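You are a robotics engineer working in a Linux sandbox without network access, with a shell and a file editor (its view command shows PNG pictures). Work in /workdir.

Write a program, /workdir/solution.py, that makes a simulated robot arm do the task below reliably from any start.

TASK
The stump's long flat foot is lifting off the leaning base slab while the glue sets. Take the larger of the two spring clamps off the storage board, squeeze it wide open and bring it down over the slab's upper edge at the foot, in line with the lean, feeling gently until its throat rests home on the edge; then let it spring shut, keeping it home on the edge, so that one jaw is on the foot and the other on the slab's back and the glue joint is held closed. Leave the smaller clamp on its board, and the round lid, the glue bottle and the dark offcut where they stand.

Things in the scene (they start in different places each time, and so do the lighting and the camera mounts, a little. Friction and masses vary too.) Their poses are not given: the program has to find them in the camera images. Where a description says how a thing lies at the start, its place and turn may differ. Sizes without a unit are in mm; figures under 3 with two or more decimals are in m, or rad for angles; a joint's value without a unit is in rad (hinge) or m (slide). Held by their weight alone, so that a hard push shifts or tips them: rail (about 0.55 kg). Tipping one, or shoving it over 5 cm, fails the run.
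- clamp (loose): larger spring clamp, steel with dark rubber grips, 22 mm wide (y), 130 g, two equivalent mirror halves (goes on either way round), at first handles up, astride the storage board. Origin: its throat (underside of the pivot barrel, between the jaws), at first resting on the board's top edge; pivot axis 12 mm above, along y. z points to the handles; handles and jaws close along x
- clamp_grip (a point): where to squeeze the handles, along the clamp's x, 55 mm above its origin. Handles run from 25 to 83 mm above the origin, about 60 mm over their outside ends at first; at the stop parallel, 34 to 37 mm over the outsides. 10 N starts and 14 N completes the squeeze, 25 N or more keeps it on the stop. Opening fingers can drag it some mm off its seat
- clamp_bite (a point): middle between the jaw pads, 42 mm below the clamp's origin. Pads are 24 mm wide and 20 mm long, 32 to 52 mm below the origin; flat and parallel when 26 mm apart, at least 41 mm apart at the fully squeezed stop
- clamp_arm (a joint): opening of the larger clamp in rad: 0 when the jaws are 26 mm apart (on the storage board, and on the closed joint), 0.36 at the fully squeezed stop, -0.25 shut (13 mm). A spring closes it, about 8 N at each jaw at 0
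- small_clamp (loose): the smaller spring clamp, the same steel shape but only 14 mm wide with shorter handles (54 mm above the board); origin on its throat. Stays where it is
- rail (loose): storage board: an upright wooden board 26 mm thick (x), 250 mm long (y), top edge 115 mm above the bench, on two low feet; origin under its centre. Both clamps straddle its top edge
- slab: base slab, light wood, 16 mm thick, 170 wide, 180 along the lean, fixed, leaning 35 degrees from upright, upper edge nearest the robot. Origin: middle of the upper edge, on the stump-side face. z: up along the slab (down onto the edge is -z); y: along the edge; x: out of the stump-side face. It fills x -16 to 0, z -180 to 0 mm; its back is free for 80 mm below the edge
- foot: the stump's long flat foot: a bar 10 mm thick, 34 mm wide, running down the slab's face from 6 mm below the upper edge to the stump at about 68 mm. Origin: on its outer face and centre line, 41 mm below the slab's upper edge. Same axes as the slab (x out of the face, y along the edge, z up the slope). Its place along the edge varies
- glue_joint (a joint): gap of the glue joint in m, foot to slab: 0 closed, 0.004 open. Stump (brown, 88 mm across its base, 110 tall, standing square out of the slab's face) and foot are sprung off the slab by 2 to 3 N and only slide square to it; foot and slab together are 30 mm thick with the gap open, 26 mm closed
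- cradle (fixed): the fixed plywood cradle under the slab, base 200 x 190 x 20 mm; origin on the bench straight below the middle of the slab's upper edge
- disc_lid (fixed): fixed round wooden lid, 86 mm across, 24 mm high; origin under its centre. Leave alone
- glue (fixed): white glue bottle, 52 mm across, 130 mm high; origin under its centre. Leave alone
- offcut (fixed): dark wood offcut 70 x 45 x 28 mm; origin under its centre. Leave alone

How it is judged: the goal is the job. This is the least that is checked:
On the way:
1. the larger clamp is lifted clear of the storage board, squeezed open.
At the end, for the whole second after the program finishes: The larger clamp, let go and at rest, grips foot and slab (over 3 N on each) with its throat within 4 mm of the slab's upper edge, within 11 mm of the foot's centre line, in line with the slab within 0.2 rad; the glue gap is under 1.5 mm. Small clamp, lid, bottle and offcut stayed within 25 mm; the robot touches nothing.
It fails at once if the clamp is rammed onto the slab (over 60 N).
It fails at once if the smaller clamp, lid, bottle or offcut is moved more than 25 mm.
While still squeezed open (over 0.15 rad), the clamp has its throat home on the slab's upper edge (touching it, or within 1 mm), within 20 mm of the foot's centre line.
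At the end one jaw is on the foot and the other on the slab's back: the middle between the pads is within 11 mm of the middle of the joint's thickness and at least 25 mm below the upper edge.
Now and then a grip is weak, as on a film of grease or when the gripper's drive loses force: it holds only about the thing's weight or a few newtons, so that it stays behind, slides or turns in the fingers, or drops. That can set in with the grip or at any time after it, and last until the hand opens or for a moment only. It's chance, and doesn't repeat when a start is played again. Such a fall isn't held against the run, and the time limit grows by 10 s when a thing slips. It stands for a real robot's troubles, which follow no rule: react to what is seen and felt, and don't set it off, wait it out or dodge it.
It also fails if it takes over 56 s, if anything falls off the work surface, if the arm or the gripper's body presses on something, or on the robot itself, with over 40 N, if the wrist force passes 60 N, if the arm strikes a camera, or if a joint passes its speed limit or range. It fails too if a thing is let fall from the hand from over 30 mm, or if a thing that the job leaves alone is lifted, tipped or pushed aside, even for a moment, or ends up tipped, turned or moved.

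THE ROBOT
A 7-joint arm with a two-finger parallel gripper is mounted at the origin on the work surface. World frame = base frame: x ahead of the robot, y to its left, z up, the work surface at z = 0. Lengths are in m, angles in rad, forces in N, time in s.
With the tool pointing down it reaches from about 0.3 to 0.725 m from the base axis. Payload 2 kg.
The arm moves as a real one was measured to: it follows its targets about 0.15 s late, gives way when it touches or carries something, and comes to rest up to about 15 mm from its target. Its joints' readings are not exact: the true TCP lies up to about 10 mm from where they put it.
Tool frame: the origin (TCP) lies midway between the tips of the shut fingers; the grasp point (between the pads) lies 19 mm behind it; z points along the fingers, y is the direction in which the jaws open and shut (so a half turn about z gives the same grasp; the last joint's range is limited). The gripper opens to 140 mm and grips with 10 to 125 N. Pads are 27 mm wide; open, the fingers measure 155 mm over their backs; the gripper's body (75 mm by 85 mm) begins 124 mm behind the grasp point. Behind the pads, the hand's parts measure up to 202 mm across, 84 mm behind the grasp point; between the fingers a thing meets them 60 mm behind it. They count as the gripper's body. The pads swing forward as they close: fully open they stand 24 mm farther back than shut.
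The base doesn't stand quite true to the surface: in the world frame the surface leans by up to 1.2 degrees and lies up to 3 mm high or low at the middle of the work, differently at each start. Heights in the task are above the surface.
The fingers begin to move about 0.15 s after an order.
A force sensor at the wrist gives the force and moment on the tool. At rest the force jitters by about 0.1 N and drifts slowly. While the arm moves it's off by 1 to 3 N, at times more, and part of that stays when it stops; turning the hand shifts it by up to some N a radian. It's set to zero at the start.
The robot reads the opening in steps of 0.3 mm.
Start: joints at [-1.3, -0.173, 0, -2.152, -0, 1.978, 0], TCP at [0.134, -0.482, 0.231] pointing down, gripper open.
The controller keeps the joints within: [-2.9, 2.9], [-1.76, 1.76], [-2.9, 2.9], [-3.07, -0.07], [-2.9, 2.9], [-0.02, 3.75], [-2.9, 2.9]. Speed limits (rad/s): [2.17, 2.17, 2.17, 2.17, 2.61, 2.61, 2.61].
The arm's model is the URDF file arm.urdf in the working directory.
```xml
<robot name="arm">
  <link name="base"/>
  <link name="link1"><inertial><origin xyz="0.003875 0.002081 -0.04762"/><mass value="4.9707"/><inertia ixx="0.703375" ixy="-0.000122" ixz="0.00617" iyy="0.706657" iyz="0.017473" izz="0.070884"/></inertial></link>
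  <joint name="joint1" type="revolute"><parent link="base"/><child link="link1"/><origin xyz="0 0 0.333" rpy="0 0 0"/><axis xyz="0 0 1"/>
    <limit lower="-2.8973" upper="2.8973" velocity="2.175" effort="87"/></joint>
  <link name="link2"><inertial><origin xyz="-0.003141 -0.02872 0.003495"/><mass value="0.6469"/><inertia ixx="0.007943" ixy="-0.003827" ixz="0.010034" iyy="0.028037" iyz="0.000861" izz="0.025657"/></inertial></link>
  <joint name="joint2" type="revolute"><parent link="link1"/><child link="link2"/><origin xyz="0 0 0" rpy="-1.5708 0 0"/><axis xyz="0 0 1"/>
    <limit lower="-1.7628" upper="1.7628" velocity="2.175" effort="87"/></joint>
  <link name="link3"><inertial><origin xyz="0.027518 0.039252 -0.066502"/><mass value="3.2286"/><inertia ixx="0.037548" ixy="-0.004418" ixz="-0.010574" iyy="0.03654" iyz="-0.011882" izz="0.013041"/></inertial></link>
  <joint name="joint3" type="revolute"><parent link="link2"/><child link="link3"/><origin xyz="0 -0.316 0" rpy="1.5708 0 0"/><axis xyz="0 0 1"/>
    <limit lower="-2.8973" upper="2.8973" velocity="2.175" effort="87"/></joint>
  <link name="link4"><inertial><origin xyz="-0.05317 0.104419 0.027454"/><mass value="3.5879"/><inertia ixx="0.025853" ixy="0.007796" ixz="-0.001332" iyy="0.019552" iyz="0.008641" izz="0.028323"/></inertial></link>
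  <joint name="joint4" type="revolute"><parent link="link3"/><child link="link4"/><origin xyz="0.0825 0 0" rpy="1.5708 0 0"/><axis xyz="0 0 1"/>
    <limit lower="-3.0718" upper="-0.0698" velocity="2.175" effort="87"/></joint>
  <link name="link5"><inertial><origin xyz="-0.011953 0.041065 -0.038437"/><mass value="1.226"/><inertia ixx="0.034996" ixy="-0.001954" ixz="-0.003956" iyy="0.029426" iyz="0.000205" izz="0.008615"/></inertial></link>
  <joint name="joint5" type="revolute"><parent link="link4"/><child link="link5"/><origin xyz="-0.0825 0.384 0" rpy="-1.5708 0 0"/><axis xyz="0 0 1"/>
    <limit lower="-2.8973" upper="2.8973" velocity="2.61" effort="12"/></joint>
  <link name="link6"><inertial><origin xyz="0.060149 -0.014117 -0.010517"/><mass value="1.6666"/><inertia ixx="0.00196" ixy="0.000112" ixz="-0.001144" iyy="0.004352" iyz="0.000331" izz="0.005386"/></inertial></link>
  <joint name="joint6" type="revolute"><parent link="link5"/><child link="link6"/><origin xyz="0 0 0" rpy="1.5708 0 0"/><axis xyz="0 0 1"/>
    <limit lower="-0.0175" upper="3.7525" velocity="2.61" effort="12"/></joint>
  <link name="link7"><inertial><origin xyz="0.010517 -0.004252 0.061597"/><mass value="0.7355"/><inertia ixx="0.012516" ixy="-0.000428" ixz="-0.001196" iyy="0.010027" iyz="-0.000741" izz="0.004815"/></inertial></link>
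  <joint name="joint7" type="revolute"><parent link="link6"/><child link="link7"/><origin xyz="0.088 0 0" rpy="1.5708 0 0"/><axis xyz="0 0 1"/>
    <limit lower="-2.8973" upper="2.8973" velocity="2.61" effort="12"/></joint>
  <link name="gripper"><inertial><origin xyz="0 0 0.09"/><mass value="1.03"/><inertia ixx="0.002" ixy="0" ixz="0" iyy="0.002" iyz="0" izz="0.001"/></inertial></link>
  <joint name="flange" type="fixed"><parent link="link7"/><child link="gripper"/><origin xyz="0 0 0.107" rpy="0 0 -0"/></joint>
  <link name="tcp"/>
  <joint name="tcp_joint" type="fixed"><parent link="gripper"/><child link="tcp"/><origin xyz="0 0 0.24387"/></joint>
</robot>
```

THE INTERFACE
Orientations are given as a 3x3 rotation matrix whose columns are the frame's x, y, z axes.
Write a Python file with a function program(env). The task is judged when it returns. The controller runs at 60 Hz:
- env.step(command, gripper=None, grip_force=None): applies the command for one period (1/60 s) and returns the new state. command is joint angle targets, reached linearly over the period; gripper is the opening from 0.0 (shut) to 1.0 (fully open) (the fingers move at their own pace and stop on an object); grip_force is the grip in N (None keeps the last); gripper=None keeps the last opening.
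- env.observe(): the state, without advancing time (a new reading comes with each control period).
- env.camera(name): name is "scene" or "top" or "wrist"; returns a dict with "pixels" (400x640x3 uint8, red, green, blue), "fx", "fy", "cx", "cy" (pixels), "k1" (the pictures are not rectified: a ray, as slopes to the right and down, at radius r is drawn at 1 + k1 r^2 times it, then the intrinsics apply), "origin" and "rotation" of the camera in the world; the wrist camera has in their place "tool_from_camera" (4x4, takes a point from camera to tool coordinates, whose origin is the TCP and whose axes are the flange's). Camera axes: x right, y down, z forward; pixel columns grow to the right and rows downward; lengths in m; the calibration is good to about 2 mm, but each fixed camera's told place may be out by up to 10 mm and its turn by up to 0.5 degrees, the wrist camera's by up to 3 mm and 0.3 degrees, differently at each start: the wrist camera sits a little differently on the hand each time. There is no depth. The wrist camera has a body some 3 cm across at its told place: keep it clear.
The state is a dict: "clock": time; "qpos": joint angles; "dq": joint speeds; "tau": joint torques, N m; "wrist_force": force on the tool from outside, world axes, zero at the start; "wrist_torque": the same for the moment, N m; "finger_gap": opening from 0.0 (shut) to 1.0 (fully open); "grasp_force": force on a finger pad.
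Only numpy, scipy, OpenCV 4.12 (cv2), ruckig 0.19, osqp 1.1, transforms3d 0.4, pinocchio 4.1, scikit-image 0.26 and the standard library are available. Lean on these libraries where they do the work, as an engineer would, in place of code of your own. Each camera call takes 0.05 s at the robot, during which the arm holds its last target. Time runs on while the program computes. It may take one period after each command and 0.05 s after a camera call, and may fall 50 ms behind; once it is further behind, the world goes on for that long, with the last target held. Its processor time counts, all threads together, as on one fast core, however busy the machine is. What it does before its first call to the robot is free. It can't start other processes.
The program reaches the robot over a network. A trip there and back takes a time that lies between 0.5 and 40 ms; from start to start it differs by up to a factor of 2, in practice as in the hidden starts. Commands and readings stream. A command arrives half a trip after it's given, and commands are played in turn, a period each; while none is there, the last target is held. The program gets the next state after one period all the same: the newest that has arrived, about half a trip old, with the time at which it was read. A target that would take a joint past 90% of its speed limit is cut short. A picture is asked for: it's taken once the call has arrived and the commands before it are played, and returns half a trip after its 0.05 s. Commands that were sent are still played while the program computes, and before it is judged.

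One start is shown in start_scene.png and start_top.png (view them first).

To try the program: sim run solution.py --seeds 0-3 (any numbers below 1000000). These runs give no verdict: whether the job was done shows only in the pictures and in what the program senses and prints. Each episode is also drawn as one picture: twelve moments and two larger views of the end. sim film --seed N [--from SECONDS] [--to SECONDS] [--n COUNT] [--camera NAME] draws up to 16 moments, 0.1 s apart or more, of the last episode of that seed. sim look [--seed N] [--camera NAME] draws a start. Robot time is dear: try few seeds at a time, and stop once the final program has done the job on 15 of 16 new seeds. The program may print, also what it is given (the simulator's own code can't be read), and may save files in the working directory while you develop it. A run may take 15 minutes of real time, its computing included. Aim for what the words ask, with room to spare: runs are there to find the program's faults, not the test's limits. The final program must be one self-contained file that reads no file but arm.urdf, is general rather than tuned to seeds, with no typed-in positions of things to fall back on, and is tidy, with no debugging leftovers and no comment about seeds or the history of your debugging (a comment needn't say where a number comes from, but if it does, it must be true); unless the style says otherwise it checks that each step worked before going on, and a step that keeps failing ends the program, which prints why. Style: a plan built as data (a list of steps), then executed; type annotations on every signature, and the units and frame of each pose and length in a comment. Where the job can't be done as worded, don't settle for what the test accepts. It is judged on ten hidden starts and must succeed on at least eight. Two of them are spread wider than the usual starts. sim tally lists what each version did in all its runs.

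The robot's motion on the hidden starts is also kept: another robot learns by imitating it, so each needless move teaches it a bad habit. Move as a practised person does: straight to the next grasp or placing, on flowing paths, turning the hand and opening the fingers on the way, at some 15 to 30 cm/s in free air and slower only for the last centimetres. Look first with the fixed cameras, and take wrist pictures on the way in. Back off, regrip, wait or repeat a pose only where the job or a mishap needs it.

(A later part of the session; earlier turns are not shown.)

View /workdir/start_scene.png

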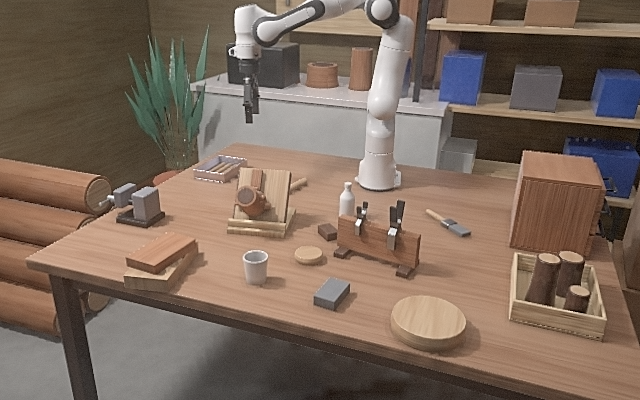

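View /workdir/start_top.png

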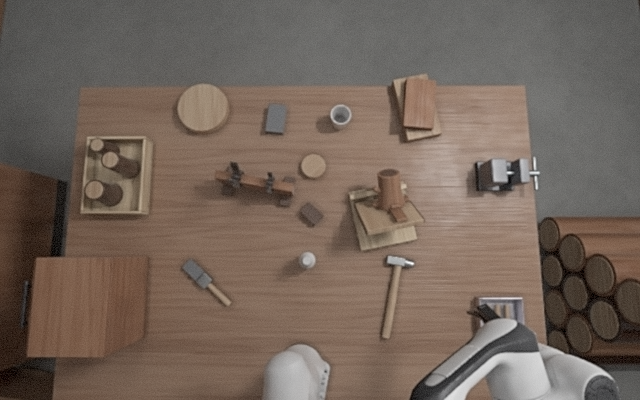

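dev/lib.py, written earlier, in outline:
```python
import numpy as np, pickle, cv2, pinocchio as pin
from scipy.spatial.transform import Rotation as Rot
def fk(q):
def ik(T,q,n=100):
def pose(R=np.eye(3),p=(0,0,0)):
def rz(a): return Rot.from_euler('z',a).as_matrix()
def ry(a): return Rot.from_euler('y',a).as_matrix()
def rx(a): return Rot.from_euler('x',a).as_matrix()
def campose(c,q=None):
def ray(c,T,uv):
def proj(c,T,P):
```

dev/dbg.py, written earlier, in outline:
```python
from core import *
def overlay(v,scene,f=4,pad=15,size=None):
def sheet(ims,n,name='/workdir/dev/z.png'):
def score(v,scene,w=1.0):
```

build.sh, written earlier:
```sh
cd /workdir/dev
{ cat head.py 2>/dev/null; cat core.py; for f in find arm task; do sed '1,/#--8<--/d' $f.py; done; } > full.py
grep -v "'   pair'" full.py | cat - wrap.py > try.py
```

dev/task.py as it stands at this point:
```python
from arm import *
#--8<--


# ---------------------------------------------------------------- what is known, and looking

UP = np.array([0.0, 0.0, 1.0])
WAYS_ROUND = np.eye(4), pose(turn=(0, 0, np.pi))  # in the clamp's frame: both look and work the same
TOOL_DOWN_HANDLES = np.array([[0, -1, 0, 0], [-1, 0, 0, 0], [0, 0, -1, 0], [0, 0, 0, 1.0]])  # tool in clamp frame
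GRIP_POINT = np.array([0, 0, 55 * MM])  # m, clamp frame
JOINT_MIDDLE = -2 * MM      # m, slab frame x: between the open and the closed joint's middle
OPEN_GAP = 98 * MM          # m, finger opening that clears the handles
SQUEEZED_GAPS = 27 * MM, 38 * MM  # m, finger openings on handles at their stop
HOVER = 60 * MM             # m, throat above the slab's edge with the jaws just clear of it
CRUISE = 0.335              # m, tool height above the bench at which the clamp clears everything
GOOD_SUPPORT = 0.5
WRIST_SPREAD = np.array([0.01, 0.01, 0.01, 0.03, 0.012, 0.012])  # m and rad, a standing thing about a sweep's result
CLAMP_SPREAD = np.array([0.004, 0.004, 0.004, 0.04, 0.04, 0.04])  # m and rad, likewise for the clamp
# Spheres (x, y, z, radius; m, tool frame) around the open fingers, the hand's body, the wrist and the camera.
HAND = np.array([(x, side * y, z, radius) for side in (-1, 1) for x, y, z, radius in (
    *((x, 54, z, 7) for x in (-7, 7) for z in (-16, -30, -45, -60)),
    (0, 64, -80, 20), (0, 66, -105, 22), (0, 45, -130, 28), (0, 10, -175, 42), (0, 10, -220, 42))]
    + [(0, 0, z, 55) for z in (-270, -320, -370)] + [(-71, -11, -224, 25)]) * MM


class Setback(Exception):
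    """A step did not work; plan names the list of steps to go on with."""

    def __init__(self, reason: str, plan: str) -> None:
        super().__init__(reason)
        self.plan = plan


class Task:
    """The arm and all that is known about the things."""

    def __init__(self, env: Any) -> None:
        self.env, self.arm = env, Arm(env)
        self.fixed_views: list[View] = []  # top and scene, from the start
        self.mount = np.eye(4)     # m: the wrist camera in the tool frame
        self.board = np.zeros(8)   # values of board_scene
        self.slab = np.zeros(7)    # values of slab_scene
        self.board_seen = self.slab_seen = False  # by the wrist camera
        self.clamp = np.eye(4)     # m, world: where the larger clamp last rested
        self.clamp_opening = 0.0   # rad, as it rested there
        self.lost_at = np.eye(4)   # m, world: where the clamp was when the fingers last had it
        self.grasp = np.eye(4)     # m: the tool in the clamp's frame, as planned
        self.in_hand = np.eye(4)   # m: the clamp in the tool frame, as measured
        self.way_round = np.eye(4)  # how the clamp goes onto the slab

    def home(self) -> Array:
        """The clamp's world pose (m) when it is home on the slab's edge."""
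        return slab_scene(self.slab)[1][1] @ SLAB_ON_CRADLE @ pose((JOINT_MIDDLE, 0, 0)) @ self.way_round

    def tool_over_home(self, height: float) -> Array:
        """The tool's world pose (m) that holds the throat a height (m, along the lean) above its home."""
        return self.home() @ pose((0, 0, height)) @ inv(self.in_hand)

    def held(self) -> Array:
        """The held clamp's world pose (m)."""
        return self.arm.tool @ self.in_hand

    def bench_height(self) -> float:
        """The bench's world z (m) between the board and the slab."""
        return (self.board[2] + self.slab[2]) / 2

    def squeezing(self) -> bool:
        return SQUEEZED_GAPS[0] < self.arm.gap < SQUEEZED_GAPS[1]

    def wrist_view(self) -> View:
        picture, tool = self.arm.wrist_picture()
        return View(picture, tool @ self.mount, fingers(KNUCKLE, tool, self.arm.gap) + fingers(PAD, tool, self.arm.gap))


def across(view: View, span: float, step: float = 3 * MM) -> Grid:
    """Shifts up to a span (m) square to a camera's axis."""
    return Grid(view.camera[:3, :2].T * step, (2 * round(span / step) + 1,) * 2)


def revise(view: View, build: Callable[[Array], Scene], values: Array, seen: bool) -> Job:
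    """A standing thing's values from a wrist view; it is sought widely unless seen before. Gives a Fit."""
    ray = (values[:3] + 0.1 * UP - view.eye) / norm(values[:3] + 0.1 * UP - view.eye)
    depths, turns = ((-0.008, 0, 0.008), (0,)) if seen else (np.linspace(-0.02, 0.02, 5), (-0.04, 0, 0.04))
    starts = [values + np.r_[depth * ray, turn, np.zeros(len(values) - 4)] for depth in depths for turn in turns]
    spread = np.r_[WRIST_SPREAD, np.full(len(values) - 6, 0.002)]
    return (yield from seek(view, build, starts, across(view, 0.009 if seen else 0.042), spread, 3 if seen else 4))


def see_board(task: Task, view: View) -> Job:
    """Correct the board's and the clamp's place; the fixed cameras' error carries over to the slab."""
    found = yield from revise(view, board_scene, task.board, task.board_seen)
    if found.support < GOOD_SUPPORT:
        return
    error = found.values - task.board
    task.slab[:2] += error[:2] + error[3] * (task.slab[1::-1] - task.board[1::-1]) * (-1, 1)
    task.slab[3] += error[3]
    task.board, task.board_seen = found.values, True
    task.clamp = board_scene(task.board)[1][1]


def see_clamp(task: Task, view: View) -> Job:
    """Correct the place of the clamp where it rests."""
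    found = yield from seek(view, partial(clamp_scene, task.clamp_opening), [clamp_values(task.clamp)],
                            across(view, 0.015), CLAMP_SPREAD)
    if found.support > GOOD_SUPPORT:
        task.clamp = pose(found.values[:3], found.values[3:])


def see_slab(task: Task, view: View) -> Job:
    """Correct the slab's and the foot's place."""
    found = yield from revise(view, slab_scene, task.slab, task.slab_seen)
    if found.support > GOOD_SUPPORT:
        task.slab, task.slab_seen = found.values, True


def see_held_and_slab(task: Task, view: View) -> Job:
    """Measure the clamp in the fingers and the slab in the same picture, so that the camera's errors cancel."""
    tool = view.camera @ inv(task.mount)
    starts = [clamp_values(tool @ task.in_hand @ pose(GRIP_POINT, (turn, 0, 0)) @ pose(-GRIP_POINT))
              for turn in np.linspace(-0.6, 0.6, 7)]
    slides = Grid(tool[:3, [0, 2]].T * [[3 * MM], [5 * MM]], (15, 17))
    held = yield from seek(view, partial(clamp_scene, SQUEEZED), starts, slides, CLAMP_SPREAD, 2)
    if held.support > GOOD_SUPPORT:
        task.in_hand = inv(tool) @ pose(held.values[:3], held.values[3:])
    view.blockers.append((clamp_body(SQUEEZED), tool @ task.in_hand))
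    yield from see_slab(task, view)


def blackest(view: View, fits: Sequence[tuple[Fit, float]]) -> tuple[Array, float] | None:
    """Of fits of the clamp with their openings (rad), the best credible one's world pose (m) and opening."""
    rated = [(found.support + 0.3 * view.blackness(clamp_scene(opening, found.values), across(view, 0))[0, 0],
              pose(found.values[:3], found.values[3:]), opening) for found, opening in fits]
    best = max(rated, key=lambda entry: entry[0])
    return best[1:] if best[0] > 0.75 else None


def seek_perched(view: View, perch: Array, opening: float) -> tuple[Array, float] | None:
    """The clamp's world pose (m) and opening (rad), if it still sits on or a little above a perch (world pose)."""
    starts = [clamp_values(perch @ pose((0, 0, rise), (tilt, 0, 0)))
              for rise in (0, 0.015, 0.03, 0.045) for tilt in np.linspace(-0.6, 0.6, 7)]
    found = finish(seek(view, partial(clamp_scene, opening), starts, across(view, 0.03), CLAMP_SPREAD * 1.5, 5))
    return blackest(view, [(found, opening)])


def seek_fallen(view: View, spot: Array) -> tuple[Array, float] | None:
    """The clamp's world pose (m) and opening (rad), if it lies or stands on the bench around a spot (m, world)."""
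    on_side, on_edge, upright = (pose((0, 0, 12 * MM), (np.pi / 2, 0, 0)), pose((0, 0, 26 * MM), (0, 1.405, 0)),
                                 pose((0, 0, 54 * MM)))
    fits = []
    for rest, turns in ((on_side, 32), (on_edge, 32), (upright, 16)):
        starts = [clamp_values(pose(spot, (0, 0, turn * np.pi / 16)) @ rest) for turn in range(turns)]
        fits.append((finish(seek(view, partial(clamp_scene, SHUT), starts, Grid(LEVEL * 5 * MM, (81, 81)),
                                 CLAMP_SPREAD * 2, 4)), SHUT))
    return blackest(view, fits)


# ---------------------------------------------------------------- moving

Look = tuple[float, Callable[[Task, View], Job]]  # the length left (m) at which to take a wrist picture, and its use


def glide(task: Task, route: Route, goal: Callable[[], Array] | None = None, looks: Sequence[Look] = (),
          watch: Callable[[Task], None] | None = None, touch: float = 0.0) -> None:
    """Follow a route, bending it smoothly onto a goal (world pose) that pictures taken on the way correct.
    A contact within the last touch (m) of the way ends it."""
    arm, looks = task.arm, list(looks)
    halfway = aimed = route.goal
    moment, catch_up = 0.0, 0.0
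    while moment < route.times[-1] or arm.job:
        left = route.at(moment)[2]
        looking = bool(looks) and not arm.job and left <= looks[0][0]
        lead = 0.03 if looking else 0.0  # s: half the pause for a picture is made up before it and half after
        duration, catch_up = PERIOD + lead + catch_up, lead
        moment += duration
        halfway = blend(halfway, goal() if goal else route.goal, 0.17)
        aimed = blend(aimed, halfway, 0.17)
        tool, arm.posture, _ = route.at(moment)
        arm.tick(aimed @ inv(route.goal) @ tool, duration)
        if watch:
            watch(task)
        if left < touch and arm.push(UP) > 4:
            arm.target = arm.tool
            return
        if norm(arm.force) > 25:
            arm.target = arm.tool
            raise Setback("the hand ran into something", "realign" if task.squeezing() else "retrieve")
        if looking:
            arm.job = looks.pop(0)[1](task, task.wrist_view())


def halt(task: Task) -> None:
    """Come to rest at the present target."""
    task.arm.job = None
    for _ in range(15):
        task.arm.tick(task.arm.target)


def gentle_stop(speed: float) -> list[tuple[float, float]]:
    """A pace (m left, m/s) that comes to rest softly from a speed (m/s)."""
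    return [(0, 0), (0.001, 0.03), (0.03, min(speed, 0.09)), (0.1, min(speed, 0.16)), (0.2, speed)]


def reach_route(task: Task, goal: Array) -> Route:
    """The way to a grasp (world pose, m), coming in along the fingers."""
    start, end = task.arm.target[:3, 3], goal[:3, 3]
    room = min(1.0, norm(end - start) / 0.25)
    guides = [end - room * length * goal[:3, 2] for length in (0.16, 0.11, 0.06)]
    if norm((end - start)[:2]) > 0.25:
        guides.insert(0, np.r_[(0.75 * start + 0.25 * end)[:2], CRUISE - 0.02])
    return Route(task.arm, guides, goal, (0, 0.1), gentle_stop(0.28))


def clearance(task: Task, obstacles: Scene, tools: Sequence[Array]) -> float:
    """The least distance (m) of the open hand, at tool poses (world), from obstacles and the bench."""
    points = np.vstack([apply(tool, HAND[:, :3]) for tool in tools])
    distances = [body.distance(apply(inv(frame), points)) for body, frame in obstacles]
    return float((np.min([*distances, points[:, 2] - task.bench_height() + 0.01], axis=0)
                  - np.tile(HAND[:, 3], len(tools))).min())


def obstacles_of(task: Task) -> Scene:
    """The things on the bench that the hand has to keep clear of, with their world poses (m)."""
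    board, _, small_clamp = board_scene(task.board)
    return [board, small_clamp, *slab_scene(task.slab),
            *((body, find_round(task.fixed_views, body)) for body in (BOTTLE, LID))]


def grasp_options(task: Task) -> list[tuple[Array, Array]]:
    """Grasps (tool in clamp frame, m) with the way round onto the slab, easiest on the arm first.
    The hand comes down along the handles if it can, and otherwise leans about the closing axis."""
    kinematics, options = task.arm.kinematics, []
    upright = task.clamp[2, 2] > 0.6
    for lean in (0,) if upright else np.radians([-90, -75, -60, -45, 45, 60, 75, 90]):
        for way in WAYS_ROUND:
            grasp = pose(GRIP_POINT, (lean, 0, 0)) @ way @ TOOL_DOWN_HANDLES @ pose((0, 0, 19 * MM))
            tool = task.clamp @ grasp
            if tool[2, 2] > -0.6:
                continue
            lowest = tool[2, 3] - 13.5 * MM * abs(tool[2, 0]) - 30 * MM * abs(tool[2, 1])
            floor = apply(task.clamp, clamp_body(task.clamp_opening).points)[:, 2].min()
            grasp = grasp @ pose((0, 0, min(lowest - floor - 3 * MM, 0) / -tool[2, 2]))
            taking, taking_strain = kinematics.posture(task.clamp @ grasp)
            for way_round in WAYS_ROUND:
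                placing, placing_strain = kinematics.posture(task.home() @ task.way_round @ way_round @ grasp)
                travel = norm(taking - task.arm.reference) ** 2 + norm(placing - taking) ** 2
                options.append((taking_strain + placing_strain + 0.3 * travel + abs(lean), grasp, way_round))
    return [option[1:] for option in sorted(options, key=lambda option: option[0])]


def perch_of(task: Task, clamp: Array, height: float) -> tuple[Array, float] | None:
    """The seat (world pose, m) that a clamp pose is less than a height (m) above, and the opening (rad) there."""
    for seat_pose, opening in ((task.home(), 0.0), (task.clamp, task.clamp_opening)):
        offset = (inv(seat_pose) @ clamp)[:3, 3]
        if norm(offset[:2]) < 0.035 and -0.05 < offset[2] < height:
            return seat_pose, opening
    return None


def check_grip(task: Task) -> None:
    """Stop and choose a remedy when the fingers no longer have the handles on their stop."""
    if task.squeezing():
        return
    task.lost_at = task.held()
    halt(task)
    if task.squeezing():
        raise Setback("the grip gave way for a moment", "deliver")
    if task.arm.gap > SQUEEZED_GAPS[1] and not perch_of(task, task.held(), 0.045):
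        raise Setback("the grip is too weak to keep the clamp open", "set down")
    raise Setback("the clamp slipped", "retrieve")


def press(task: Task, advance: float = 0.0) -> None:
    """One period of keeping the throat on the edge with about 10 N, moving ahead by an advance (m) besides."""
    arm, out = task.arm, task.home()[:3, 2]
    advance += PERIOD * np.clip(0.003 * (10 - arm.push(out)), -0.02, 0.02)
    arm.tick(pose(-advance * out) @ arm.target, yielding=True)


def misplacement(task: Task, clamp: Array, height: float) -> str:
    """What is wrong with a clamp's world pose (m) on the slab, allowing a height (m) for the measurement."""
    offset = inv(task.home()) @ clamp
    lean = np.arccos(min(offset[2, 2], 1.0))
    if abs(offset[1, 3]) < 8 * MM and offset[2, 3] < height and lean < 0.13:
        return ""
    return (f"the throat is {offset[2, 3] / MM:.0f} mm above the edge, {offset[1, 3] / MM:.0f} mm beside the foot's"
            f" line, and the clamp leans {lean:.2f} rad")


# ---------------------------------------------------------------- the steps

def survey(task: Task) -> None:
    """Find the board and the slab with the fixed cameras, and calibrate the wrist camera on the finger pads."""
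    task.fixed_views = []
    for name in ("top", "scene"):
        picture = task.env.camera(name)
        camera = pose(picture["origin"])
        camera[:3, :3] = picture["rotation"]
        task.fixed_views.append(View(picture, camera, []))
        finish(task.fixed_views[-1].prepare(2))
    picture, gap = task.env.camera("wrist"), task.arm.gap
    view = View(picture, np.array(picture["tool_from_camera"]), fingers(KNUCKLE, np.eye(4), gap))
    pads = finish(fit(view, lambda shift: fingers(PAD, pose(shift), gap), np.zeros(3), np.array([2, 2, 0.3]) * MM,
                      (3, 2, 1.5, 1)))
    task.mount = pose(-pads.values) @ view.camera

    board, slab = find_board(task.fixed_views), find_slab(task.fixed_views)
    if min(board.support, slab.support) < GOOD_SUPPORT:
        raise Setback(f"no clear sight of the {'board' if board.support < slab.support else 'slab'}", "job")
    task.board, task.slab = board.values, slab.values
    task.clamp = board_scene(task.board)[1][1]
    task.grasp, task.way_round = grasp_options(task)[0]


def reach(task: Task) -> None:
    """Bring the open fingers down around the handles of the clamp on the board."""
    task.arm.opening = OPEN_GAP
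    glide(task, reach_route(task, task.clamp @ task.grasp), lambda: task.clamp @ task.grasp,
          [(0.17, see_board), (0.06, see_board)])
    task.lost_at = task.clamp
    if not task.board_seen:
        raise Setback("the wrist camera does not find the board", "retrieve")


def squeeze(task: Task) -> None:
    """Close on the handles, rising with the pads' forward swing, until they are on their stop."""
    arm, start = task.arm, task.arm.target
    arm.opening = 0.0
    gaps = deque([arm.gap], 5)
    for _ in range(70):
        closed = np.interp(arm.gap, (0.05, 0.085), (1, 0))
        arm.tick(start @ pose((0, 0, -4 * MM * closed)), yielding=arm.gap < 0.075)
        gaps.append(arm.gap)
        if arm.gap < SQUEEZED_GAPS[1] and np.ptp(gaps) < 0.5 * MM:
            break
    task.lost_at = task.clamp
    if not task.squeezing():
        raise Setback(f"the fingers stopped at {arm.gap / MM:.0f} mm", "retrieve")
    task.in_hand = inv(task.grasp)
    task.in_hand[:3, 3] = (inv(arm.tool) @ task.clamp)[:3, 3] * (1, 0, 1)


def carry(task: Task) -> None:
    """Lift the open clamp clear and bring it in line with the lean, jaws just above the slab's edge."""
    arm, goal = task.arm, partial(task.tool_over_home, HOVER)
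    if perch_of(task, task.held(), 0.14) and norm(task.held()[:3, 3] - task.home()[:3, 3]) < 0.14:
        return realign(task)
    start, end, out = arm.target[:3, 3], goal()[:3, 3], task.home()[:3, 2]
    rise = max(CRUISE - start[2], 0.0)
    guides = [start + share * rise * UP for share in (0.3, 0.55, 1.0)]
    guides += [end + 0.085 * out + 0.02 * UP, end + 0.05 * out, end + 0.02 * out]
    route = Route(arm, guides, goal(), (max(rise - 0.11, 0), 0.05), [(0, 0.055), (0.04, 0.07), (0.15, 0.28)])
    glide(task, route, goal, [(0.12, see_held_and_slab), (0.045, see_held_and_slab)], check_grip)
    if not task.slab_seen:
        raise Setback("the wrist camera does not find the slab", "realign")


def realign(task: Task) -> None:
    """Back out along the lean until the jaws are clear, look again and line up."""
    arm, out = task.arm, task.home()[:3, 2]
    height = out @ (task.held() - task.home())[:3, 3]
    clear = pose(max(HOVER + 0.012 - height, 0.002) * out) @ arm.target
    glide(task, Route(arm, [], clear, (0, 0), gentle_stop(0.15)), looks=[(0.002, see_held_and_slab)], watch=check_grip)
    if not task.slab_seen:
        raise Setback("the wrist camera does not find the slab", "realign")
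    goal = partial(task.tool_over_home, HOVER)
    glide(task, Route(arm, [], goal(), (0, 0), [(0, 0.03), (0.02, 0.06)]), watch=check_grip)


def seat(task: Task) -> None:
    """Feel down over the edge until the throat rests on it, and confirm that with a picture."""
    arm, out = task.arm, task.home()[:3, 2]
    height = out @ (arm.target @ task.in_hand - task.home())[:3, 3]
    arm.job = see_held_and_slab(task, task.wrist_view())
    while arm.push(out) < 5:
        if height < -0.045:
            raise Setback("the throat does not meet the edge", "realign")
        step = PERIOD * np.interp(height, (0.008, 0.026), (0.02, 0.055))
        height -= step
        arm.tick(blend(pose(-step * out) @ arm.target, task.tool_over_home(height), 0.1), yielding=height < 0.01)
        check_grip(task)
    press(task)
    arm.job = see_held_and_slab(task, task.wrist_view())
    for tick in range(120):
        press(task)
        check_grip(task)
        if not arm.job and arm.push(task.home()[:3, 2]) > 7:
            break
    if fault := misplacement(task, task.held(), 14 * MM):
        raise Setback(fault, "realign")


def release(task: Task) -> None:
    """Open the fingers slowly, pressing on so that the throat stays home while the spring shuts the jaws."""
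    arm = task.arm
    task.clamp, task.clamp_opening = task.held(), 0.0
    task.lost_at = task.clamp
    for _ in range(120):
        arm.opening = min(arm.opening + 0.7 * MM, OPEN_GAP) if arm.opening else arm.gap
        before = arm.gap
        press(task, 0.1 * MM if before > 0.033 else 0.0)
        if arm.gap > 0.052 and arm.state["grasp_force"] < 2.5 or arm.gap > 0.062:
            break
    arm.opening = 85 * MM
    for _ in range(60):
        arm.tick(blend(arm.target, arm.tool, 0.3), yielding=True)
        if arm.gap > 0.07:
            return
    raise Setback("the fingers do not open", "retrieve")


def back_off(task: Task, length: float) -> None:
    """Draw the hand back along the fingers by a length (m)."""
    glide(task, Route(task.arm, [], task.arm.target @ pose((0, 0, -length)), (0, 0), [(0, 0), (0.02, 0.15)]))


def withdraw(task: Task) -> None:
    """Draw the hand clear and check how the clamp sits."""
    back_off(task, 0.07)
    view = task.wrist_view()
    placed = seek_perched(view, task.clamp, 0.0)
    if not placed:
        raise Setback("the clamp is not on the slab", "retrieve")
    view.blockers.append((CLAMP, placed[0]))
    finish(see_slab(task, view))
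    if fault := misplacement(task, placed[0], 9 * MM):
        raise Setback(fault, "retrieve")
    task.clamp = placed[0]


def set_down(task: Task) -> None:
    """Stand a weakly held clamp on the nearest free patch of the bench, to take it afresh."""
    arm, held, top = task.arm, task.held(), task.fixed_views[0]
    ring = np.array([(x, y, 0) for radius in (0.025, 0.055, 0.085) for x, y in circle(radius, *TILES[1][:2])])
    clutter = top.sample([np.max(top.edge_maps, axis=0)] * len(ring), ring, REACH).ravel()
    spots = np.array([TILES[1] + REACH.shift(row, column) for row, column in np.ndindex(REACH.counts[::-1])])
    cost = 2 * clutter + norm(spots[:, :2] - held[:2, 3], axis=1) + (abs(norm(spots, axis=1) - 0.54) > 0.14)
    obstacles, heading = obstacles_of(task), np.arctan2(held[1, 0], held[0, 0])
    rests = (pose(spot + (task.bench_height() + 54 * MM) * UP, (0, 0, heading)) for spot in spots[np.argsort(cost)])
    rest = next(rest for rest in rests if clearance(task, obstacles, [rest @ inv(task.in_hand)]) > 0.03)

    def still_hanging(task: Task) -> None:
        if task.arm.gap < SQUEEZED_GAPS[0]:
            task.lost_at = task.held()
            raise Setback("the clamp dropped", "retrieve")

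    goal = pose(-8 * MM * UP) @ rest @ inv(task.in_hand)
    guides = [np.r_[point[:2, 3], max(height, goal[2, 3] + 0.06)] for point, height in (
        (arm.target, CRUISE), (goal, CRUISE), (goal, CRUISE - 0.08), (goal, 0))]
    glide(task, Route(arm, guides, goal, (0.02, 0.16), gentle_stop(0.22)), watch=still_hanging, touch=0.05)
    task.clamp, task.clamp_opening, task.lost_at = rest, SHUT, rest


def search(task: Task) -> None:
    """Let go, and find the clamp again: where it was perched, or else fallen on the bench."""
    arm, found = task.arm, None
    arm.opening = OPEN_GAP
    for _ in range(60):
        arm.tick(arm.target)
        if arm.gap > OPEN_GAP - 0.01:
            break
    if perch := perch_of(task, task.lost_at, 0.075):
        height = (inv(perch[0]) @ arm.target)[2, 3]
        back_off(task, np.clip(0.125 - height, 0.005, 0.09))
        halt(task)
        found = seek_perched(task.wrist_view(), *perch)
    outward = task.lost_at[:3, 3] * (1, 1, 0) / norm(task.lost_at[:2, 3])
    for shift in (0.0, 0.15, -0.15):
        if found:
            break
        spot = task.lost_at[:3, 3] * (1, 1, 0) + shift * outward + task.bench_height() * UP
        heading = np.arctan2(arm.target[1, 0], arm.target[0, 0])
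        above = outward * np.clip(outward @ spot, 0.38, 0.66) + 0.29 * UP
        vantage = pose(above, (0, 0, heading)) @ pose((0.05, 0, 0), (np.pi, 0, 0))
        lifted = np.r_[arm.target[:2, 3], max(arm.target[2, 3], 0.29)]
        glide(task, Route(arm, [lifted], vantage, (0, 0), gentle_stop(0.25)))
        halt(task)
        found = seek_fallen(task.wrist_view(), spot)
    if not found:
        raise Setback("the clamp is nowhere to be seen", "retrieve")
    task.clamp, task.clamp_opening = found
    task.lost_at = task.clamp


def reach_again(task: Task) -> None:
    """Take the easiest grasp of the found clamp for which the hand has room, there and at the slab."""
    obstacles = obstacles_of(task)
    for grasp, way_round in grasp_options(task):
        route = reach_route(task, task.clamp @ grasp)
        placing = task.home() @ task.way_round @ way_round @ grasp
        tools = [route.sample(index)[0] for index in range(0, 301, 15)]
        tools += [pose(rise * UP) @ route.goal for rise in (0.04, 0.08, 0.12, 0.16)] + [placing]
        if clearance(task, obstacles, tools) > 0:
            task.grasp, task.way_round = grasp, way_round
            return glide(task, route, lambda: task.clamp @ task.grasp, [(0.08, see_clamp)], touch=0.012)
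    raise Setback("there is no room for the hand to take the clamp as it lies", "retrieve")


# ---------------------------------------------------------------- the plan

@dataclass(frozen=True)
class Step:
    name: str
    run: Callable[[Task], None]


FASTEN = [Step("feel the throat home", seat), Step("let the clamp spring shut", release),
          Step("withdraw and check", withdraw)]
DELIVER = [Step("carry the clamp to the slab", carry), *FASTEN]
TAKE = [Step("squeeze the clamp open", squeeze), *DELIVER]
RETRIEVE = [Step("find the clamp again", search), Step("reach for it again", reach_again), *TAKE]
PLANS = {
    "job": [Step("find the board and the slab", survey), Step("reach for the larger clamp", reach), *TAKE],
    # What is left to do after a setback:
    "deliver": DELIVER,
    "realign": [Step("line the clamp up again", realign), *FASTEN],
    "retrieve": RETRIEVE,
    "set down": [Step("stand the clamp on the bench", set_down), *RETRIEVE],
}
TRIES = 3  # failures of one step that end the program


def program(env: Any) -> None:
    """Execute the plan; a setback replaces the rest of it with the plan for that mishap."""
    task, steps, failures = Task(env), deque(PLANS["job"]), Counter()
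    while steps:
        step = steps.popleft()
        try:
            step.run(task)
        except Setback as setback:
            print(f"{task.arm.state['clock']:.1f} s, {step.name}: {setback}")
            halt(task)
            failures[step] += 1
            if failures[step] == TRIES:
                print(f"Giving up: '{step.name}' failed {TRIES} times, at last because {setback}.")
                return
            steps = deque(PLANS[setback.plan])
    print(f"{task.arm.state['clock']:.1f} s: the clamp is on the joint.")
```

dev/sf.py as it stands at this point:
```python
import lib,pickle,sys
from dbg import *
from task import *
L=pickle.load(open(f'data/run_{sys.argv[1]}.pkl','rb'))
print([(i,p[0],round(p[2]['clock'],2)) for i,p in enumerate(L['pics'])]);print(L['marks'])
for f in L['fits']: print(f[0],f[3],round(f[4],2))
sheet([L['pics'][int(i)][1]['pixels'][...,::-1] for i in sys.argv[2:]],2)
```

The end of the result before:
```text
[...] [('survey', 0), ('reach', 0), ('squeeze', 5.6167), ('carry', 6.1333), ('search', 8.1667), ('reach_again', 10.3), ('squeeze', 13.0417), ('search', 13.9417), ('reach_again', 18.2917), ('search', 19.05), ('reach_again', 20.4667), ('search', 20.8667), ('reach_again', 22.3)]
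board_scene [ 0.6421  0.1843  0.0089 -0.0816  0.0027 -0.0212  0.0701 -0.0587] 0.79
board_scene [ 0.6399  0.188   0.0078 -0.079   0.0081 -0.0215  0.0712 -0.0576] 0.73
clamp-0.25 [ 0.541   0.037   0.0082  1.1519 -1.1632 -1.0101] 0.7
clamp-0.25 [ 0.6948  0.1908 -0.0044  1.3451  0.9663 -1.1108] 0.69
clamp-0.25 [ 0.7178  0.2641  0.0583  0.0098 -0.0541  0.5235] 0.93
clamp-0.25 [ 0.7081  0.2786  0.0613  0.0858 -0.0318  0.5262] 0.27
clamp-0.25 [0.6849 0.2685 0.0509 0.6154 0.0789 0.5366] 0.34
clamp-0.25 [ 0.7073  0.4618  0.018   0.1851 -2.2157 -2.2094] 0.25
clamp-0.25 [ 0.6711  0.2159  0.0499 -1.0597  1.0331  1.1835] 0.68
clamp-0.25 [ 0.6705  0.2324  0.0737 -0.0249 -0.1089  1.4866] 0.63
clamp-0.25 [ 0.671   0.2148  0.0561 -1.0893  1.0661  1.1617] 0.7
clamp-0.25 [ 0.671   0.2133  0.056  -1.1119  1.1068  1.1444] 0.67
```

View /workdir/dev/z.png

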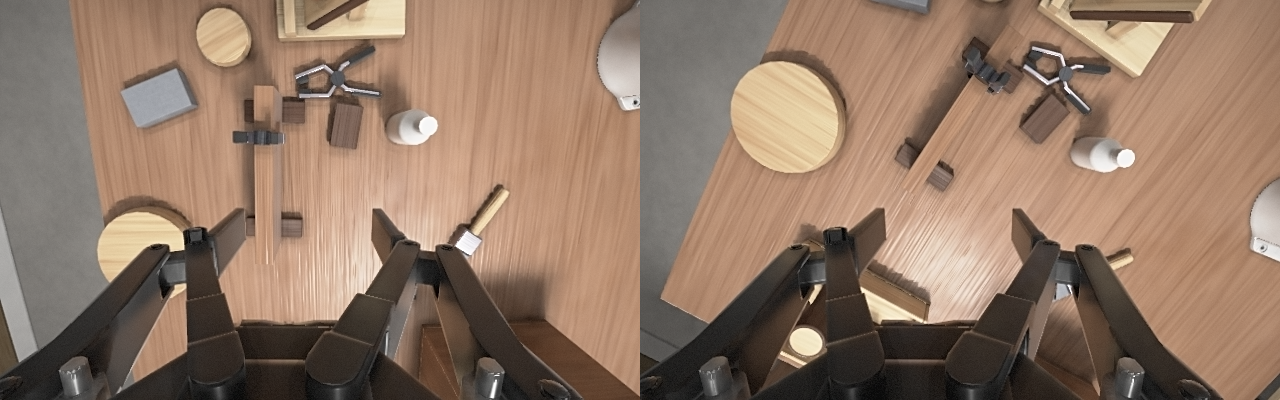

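```bash
cd /workdir/dev; export OMP_NUM_THREADS=1 OPENBLAS_NUM_THREADS=1; python - <<'E'
s=open('task.py').read()
def rep(a,b,n=1):
    global s
    assert s.count(a)>=1,a
    s=s.replace(a,b)
rep('''    def wrist_view(self) -> View:
        picture, tool = self.arm.wrist_picture()
        return View(picture, tool @ self.mount, fingers(KNUCKLE, tool, self.arm.gap) + fingers(PAD, tool, self.arm.gap))
''','''    def wrist_view(self, *others: tuple[Body, Array]) -> View:
        """A wrist picture in which the fingers and other bodies (world poses, m) are not looked at."""
        picture, tool = self.arm.wrist_picture()
        gap = self.arm.gap
        return View(picture, tool @ self.mount, [*fingers(KNUCKLE, tool, gap), *fingers(PAD, tool, gap), *others])
''')
rep('''    rated = [(found.support + 0.3 * view.blackness(clamp_scene(opening, found.values), across(view, 0))[0, 0],
              pose(found.values[:3], found.values[3:]), opening) for found, opening in fits]
''','''    rated = []
    for found, opening in fits:
        scene = clamp_scene(opening, found.values)
        shown, whole = (len(view.edges(scene, blockers)[1]) for blockers in (view.blockers, []))
        rating = found.support * min(1.3 * shown / max(whole, 100), 1) + 0.3 * view.blackness(scene, across(view, 0))
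        rated.append((rating.item(), scene[0][1], opening))
''')
rep('''        self.grasp = np.eye(4) ''','''        self.flight = np.zeros(3)  # m, world: how far its speed at that moment would carry it
        self.blocked: list[Array] = []  # m, world: grasps on the way to which the hand ran into something
        self.grasp = np.eye(4) ''')
rep('''    task.lost_at = task.held()
    halt(task)
    if task.squeezing():''','''    task.lost_at = task.held()
    task.flight = 0.25 * task.arm.kinematics.jacobian(task.arm.reference, "tcp")[:3] @ task.arm.speed
    halt(task)
    if task.squeezing():''')
rep("found = seek_perched(task.wrist_view(), *perch)","found = seek_perched(task.wrist_view(board_scene(task.board)[2]), *perch)")
rep("spot = task.lost_at[:3, 3] * (1, 1, 0) + shift","spot = (task.lost_at[:3, 3] + task.flight) * (1, 1, 0) + shift")
rep("seek_fallen(task.wrist_view(), spot)","seek_fallen(task.wrist_view(*obstacles_of(task)), spot)")
rep('''    task.lost_at = task.clamp


def reach_again''','''    task.lost_at, task.flight = task.clamp, np.zeros(3)


def reach_again''')
rep('''        if clearance(task, obstacles, tools) > 0:
            task.grasp, task.way_round = grasp, way_round
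            return glide(task, route, lambda: task.clamp @ task.grasp, [(0.08, see_clamp)], touch=0.012)
''','''        if clearance(task, obstacles, tools) > 0 and all(norm(route.goal - tool) > 0.15 for tool in task.blocked):
            task.grasp, task.way_round = grasp, way_round
            task.blocked.append(route.goal)
            glide(task, route, lambda: task.clamp @ task.grasp, [(0.08, see_clamp)], touch=0.012)
            task.blocked.pop()
            return
''')
open('task.py','w').write(s)
E
cat > sf.py <<'E'
import lib,pickle,sys
from dbg import *
from task import *
import task as TK, find as F
F.DBG=lambda *a:0
L=pickle.load(open(f'data/run_{sys.argv[1]}.pkl','rb'))
class E:
    def observe(s): return L['log'][0][2]
t=Task(E());t.mount=L['end']['mount'];t.slab=L['end']['slab'];t.board=[f[3] for f in L['fits'] if f[0][0]=='b'][-1]
t.fixed_views=[View(p[1],lib.campose(p[1]),[]) for p in L['pics'][:2]];[finish(v.prepare(2)) for v in t.fixed_views]
ob=obstacles_of(t);ims=[]
_b=TK.blackest
def bl(view,fits):
    for f,o in fits:
        sc=clamp_scene(o,f.values);print('  ',f.values[:3],round(f.support,2),[len(view.edges(sc,b)[1]) for b in (view.blockers,[])],view.blackness(sc,across(view,0)))
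    return _b(view,fits)
TK.blackest=bl
for i in sys.argv[2:]:
    n,p,b,a=L['pics'][int(i)];T=lib.fk(a['qpos']);g=a['finger_gap']*.14
    v=View(p,T@t.mount,fingers(KNUCKLE,T,g)+fingers(PAD,T,g)+ob)
    t0=time.process_time();r=seek_fallen(v,np.r_[T[:2,3],t.bench_height()]);print(r,time.process_time()-t0)
    im=(v.pixels*(.5+.5*cv2.resize(v.free_of_blockers(),(640,400))[...,None]))[...,::-1].astype(np.uint8).copy()
    if r:
        for q in v.edges([(clamp_body(r[1]),r[0])],[])[1]: cv2.circle(im,tuple(q.astype(int)),0,(255,255,0),-1)
        t.clamp,t.clamp_opening=r
        t.arm.target=T;t.arm.aim=t.arm.reference=t.arm.posture=np.array(a['qpos'])
        for grasp,way in grasp_options(t):
            route=reach_route(t,t.clamp@grasp);pl=t.home()@t.way_round@way@grasp
            print(np.round(np.degrees(np.arccos(-grasp[2,2]))),[round(1e3*clearance(t,ob,x)) for x in ([route.sample(k)[0] for k in range(0,301,15)],[pose(r*UP)@route.goal for r in(.04,.08,.12,.16)],[pl])],t.arm.kinematics.posture(t.clamp@grasp)[1].round(1),t.arm.kinematics.posture(pl)[1].round(1))
    ims.append(im)
sheet(ims,2)
E
python sf.py 13 5 8
```

View /workdir/dev/z.png

```text
Error:   File arm.urdf does not exist
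         at line 58 in /project/urdfdom/urdf_parser/src/model.cpp
Traceback (most recent call last):
  File "/workdir/dev/sf.py", line 9, in <module>
    t=Task(E());t.mount=L['end']['mount'];t.slab=L['end']['slab'];t.board=[f[3] for f in L['fits'] if f[0][0]=='b'][-1]
  File "/workdir/dev/task.py", line 38, in __init__
    self.env, self.arm = env, Arm(env)
                              ~~~^^^^^
  File "/workdir/dev/arm.py", line 68, in __init__
    self.env, self.kinematics = env, Kinematics()
                                     ~~~~~~~~~~^^
  File "/workdir/dev/arm.py", line 27, in __init__
    self.model = pin.buildModelFromUrdf(str(beside) if beside.exists() else "arm.urdf")
                 ~~~~~~~~~~~~~~~~~~~~~~^^^^^^^^^^^^^^^^^^^^^^^^^^^^^^^^^^^^^^^^^^^^^^^^
ValueError: The file arm.urdf does not contain a valid URDF model.
```

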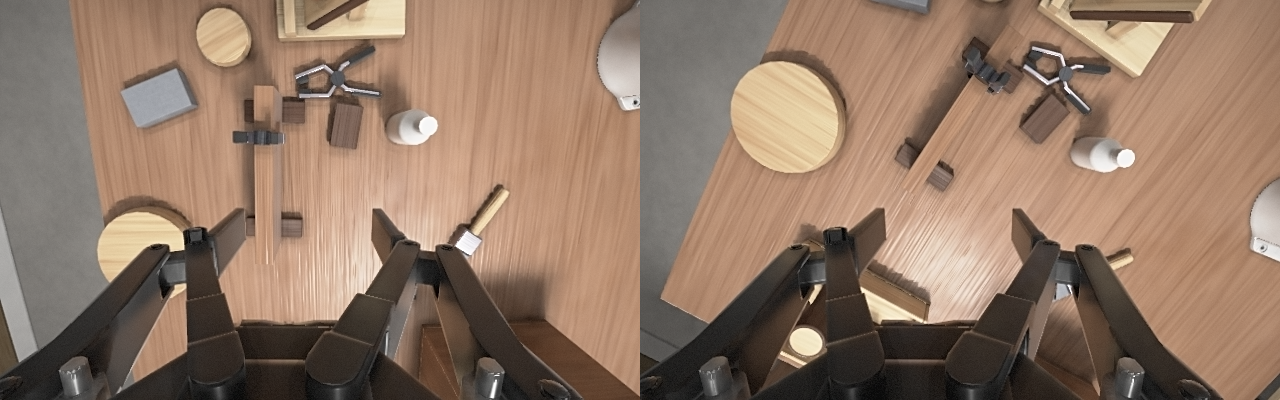

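```bash
cd /workdir/dev; export OMP_NUM_THREADS=1 OPENBLAS_NUM_THREADS=1; ln -sf ../arm.urdf arm.urdf; python sf.py 13 5 8
```

View /workdir/dev/z.png

```text
   [0.541  0.0371 0.0084] 0.72 [223, 223] [[0.6073]]
   [0.523  0.0156 0.0154] 0.47 [194, 194] [[0.5752]]
   [0.5526 0.1035 0.0392] 0.52 [118, 118] [[0.1177]]
(array([[ 0.1325, -0.0135, -0.9911,  0.541 ],
       [-0.9799,  0.1485, -0.133 ,  0.0371],
       [ 0.149 ,  0.9888,  0.0064,  0.0084],
       [ 0.    ,  0.    ,  0.    ,  1.    ]]), -0.25) 0.45779550599999996
90.0 [-11, -11, 27] 0.4 2.8
90.0 [-11, -11, 27] 0.4 3.4
75.0 [-11, -15, 44] 2.2 2.3
75.0 [-11, -15, 44] 2.2 2.4
75.0 [-11, -15, 44] 3.8 7.6
90.0 [-11, -11, 27] 4.8 8.4
60.0 [-16, -15, 49] 6.7 2.5
60.0 [-16, -15, 49] 6.7 5.4
60.0 [-16, -15, 49] 6.7 1.7
75.0 [-11, -15, 44] 3.8 5.6
60.0 [-16, -15, 49] 6.7 5.6
90.0 [-11, -11, 27] 4.8 8.4
45.0 [-14, -5, 55] 19.1 3.9
45.0 [-14, -5, 55] 19.1 1.3
45.0 [-14, -5, 55] 19.1 4.9
45.0 [-14, -5, 55] 19.1 7.1
   [0.542  0.074  0.0151] 0.42 [204, 219] [[0.5802]]
   [0.6694 0.1867 0.0411] 0.55 [191, 193] [[0.5854]]
   [0.5181 0.0785 0.0494] 0.35 [250, 250] [[0.7405]]
None 0.45961623699999987
```

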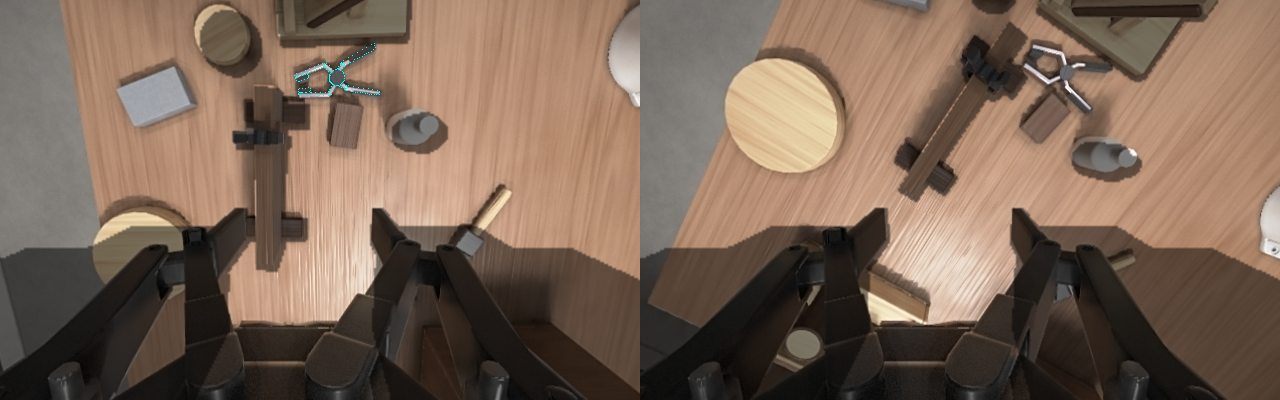

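```bash
cd /workdir/dev; export OMP_NUM_THREADS=1 OPENBLAS_NUM_THREADS=1; python - <<'E'
s=open('task.py').read()
def rep(a,b,n=1):
    global s
    assert s.count(a)>=1,a
    s=s.replace(a,b)
rep("(0, 0), [(0, 0), (0.02, 0.15)]))","(0, 0), [(0, 0), (0.001, 0.16)]))")
rep("    for tick in range(120):","    for _ in range(120):")
rep("""        before = arm.gap
        press(task, 0.1 * MM if before > 0.033 else 0.0)""","""        press(task, 0.1 * MM if arm.gap > 0.033 else 0.0)""")
open('task.py','w').write(s)
E
sh build.sh; cd ..; sim run dev/try.py --seeds 5,12,15
```

```text
seed 5: ran (27.51 s, 0.61 s of it while the program computed)
  peaks (forces smoothed over 0.04 s; joint_speed as a share of its limit): {'wrist_N': 18.65, 'joint_speed': 0.86}
  printed:
       4.27 board_scene 0.79 [0.6421 0.1843 0.009 ] d [ 11.9  -4.7   9.  -27.4   3.4 -21.2  -0.5   1.5]
       4.88 board_scene 0.71 [0.6399 0.1881 0.0079] d [-2.1  3.9 -1.1  2.6  4.5 -0.5  0.8  0.7]
       6.16 squeeze [ 0.3  0.   0.  -0.1 -1.   3.3] F [-0.2 -0.1 -0.4] gap 31.6
       8.68 clamp0.36 0.70 [ 0.447  -0.0331  0.2886] d [ -1.3   5.3 -13.7  -3.7   6.6  -4. ]
       8.78 slab_scene 0.73 [ 0.471  -0.1257 -0.0001] d [-0.8 -9.6 -0.1 -2.   9.7 -4.6  2.6]
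       9.23 clamp0.36 0.59 [ 0.4189 -0.1068  0.2434] d [ -1.9   6.5 -28.7  25.2  29.5 -33.5]
       9.28 slab_scene 0.76 [ 0.468  -0.1246 -0.0006] d [-3.   1.1 -0.5  4.3  1.6 12.8 -0.3]
       9.93 clamp0.36 0.68 [ 0.4204 -0.1202  0.2367] d [ -2.3  -1.2  11.8 199.    1.9  20.4]
       9.99 slab_scene 0.77 [ 0.4696 -0.1235 -0.0006] d [ 1.6  1.1  0.   0.5  4.  -5.4  0.4]
       13.07 clamp0.36 0.58 [ 0.4981 -0.1193  0.1364] d [   1.7   -0.8  -20.3 -195.7    5.    49.8]
       13.12 slab_scene 0.70 [ 0.4713 -0.1175  0.0006] d [ 1.7  6.   1.2  5.3 -1.9 -2.2 -0.8]
    13.1 s, feel the throat home: the throat is -49 mm above the edge, -7 mm beside the foot's line, and the clamp leans 0.20 rad
       14.83 clamp0.36 0.60 [ 0.4577 -0.1187  0.1903] d [ -1.3   9.7 -44.3 108.3  -4.8  21.2]
       14.88 slab_scene 0.74 [ 0.469  -0.1224  0.0015] d [-2.3 -4.9  1.   0.3  0.9  1.1 -0.3]
       15.80 clamp0.36 0.59 [ 0.4567 -0.1154  0.1914] d [  -1.6    2.5  -36.4   88.2   58.1 -118.3]
       15.85 slab_scene 0.75 [ 0.4692 -0.1243  0.0016] d [  0.2  -1.9   0.  -10.8  -1.8  -0.4   0.8]
    19.6 s, feel the throat home: the throat does not meet the edge
       21.24 clamp0.36 0.65 [ 0.458  -0.1183  0.196 ] d [  0.4   0.3 -42.2   5.9  29.6 -53.4]
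       21.29 slab_scene 0.74 [ 0.4698 -0.1248  0.0026] d [ 0.6 -0.5  1.  -3.6  4.1  2.9  0. ]
       22.12 clamp0.36 0.68 [ 0.4543 -0.1214  0.2091] d [  1.1  -0.2 -20.5  -7.1  20.6   8.7]
       22.15 slab_scene 0.72 [ 0.4707 -0.1262  0.0033] d [ 1.  -1.4  0.8  0.1 -3.3 -5.  -0.3]
    25.9 s, feel the throat home: the throat does not meet the edge
    Giving up: 'feel the throat home' failed 3 times, at last because the throat does not meet the edge.
    saved 14
seed 12: ran (26.97 s, 0.53 s of it while the program computed)
  peaks (forces smoothed over 0.04 s; joint_speed as a share of its limit): {'wrist_N': 8.55, 'joint_speed': 0.45}
  printed:
       3.84 board_scene 0.75 [0.47   0.1576 0.0066] d [ 14.8 -17.6   6.6 -18.7 -17.5 -31.    0.9   1.8]
       4.45 board_scene 0.69 [0.4688 0.1639 0.0038] d [-1.2  6.3 -2.8  4.5  0.1 -3.3 -0.9 -1.5]
       5.73 squeeze [ 0.2  0.   0.   2.3 -0.4  1.9] F [ 0.1 -0.3 -0.9] gap 31.8
       8.50 clamp0.36 0.66 [ 0.3947 -0.2498  0.2929] d [-0.5  4.6 -9.6 -2.5 23.7 -0.5]
       8.62 slab_scene 0.47 [ 0.4364 -0.2957  0.0067] d [-18.3  14.4   6.7 -12.3 -41.3   3.7   3.3]
       9.05 clamp0.36 0.53 [ 0.3977 -0.338   0.2467] d [   4.3    4.6  -25.3   97.7  -55.4 -107.3]
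       9.15 slab_scene 0.77 [ 0.44   -0.3162  0.0031] d [-14.7  -6.1   3.1  -5.2 -14.9   5.8   0.2]
       9.74 clamp0.36 0.54 [ 0.4044 -0.3392  0.2257] d [  0.6   1.6  -7.6  47.4 -16.1 -27.1]
       9.79 slab_scene 0.75 [ 0.4376 -0.3156  0.0035] d [-2.4  0.7  0.4 -1.   6.5  1.7  0.8]
    13.5 s, feel the throat home: the throat does not meet the edge
       15.17 clamp0.36 0.52 [ 0.403  -0.3399  0.2232] d [  1.4   3.4  -8.5  92.4 -25.5  62.5]
       15.22 slab_scene 0.70 [ 0.4364 -0.3155  0.0015] d [-1.1  0.1 -2.  -1.6 -4.   4.1 -0.8]
       15.56 clamp0.36 0.51 [ 0.4227 -0.3405  0.1989] d [ -3.4  -1.4 -37.6  10.9 -12.8  51.5]
       15.59 slab_scene 0.68 [ 0.4362 -0.3151  0.0004] d [-0.2  0.4 -1.1  1.6  4.2  1.5  0.4]
    19.3 s, feel the throat home: the throat does not meet the edge
       21.01 clamp0.36 0.67 [ 0.418  -0.3432  0.2101] d [  -5.3    5.8  -28.2   -6.5   31.3 -168. ]
       21.06 slab_scene 0.68 [ 0.4329 -0.3148 -0.0004] d [-3.3  0.2 -0.8  3.8 -2.8  6.4 -0.9]
       21.62 clamp0.36 0.57 [ 0.4234 -0.3392  0.1931] d [  0.2  -0.  -35.1  28.   10.  -78.3]
       21.68 slab_scene 0.69 [ 0.4322 -0.3167 -0.0014] d [-0.7 -1.8 -1.  -7.3 -4.   1.3  1.4]
    25.4 s, feel the throat home: the throat does not meet the edge
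    Giving up: 'feel the throat home' failed 3 times, at last because the throat does not meet the edge.
    saved 15
seed 15: ran (25.97 s, 0.54 s of it while the program computed)
  peaks (forces smoothed over 0.04 s; joint_speed as a share of its limit): {'wrist_N': 13.49, 'joint_speed': 0.48}
  printed:
       2.68 board_scene 0.61 [ 0.5537 -0.2979 -0.0042] d [  2.5 -25.4  -4.2 -28.9 -13.9   6.1   2.4   3.5]
       3.32 board_scene 0.67 [ 0.5551 -0.2933 -0.0042] d [ 1.4  4.6  0.   0.2  0.9 -5.3 -0.1 -0.3]
       4.57 squeeze [ 0.2  0.   0.  -1.2 -1.5  1.7] F [ 0.3  0.2 -0.6] gap 31.6
       7.79 clamp0.36 0.55 [0.4887 0.235  0.2778] d [  1.4  -3.8 -26.4 -47.7 -29.1   6.7]
       7.89 slab_scene 0.53 [ 0.5383  0.3275 -0.0081] d [-0.1 29.  -8.1  2.4 -4.8 20.4  1.3]
       8.32 clamp0.36 0.56 [0.496  0.3443 0.2425] d [ -3.5  -5.4 -27.1 -34.3  21.9 -47.6]
       8.37 slab_scene 0.64 [0.5311 0.3263 0.0097] d [ -7.2  -1.2  17.8   5.3  37.9 -30.2  -0.7]
       9.00 clamp0.36 0.57 [0.4946 0.3429 0.2321] d [ -0.2  -3.4  -5.7 -87.2   1.5  71.9]
       9.07 slab_scene 0.75 [0.5309 0.3259 0.013 ] d [ -0.2  -0.4   3.3  -1.1   7.5 -13.4  -0. ]
    12.8 s, feel the throat home: the throat does not meet the edge
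       14.46 clamp0.36 0.56 [0.4928 0.3331 0.2328] d [ -0.3   3.7 -10.3 166.2   1.4  -7. ]
       14.49 slab_scene 0.74 [0.5331 0.3263 0.0137] d [ 2.2  0.4  0.8 -5.6  1.7 -2.   0.9]
       14.98 clamp0.36 0.59 [0.4666 0.3313 0.2748] d [ -1.4   9.3  45.  -18.1  30.3 -14.7]
       15.03 slab_scene 0.72 [0.5318 0.3274 0.0139] d [-1.3  1.2  0.1  8.3  1.9 -1.2 -1.1]
       18.11 clamp0.36 0.54 [0.5607 0.3388 0.1372] d [  2.9  -6.8 -35.6  -0.4 -34.7   6.7]
       18.18 slab_scene 0.72 [0.5271 0.3251 0.0097] d [-4.7 -2.3 -4.2 -3.9 -3.1  3.1  1. ]
    18.3 s, feel the throat home: the throat is -62 mm above the edge, -8 mm beside the foot's line, and the clamp leans 0.03 rad
       20.07 clamp0.36 0.56 [0.4908 0.3494 0.2356] d [  -0.    -4.7    1.6 -219.3   -0.8   47.9]
       20.14 slab_scene 0.72 [0.5301 0.3255 0.0132] d [ 3.   0.4  3.5 -0.8  2.1 -2.8 -0.6]
       20.63 clamp0.36 0.51 [0.478  0.3347 0.2559] d [ -3.2   4.4  18.9 189.8  53.8 -43.1]
       20.70 slab_scene 0.67 [0.5324 0.324  0.0139] d [  2.4  -1.5   0.8 -15.  -12.8  -0.8  -0.2]
    24.4 s, feel the throat home: the throat does not meet the edge
    Giving up: 'feel the throat home' failed 3 times, at last because the throat does not meet the edge.
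    saved 16
seed 5 drawn, picture: /workdir/pics/film_35_5.png
seed 12 drawn, picture: /workdir/pics/film_35_12.png
seed 15 drawn, picture: /workdir/pics/film_35_15.png
3 run
```

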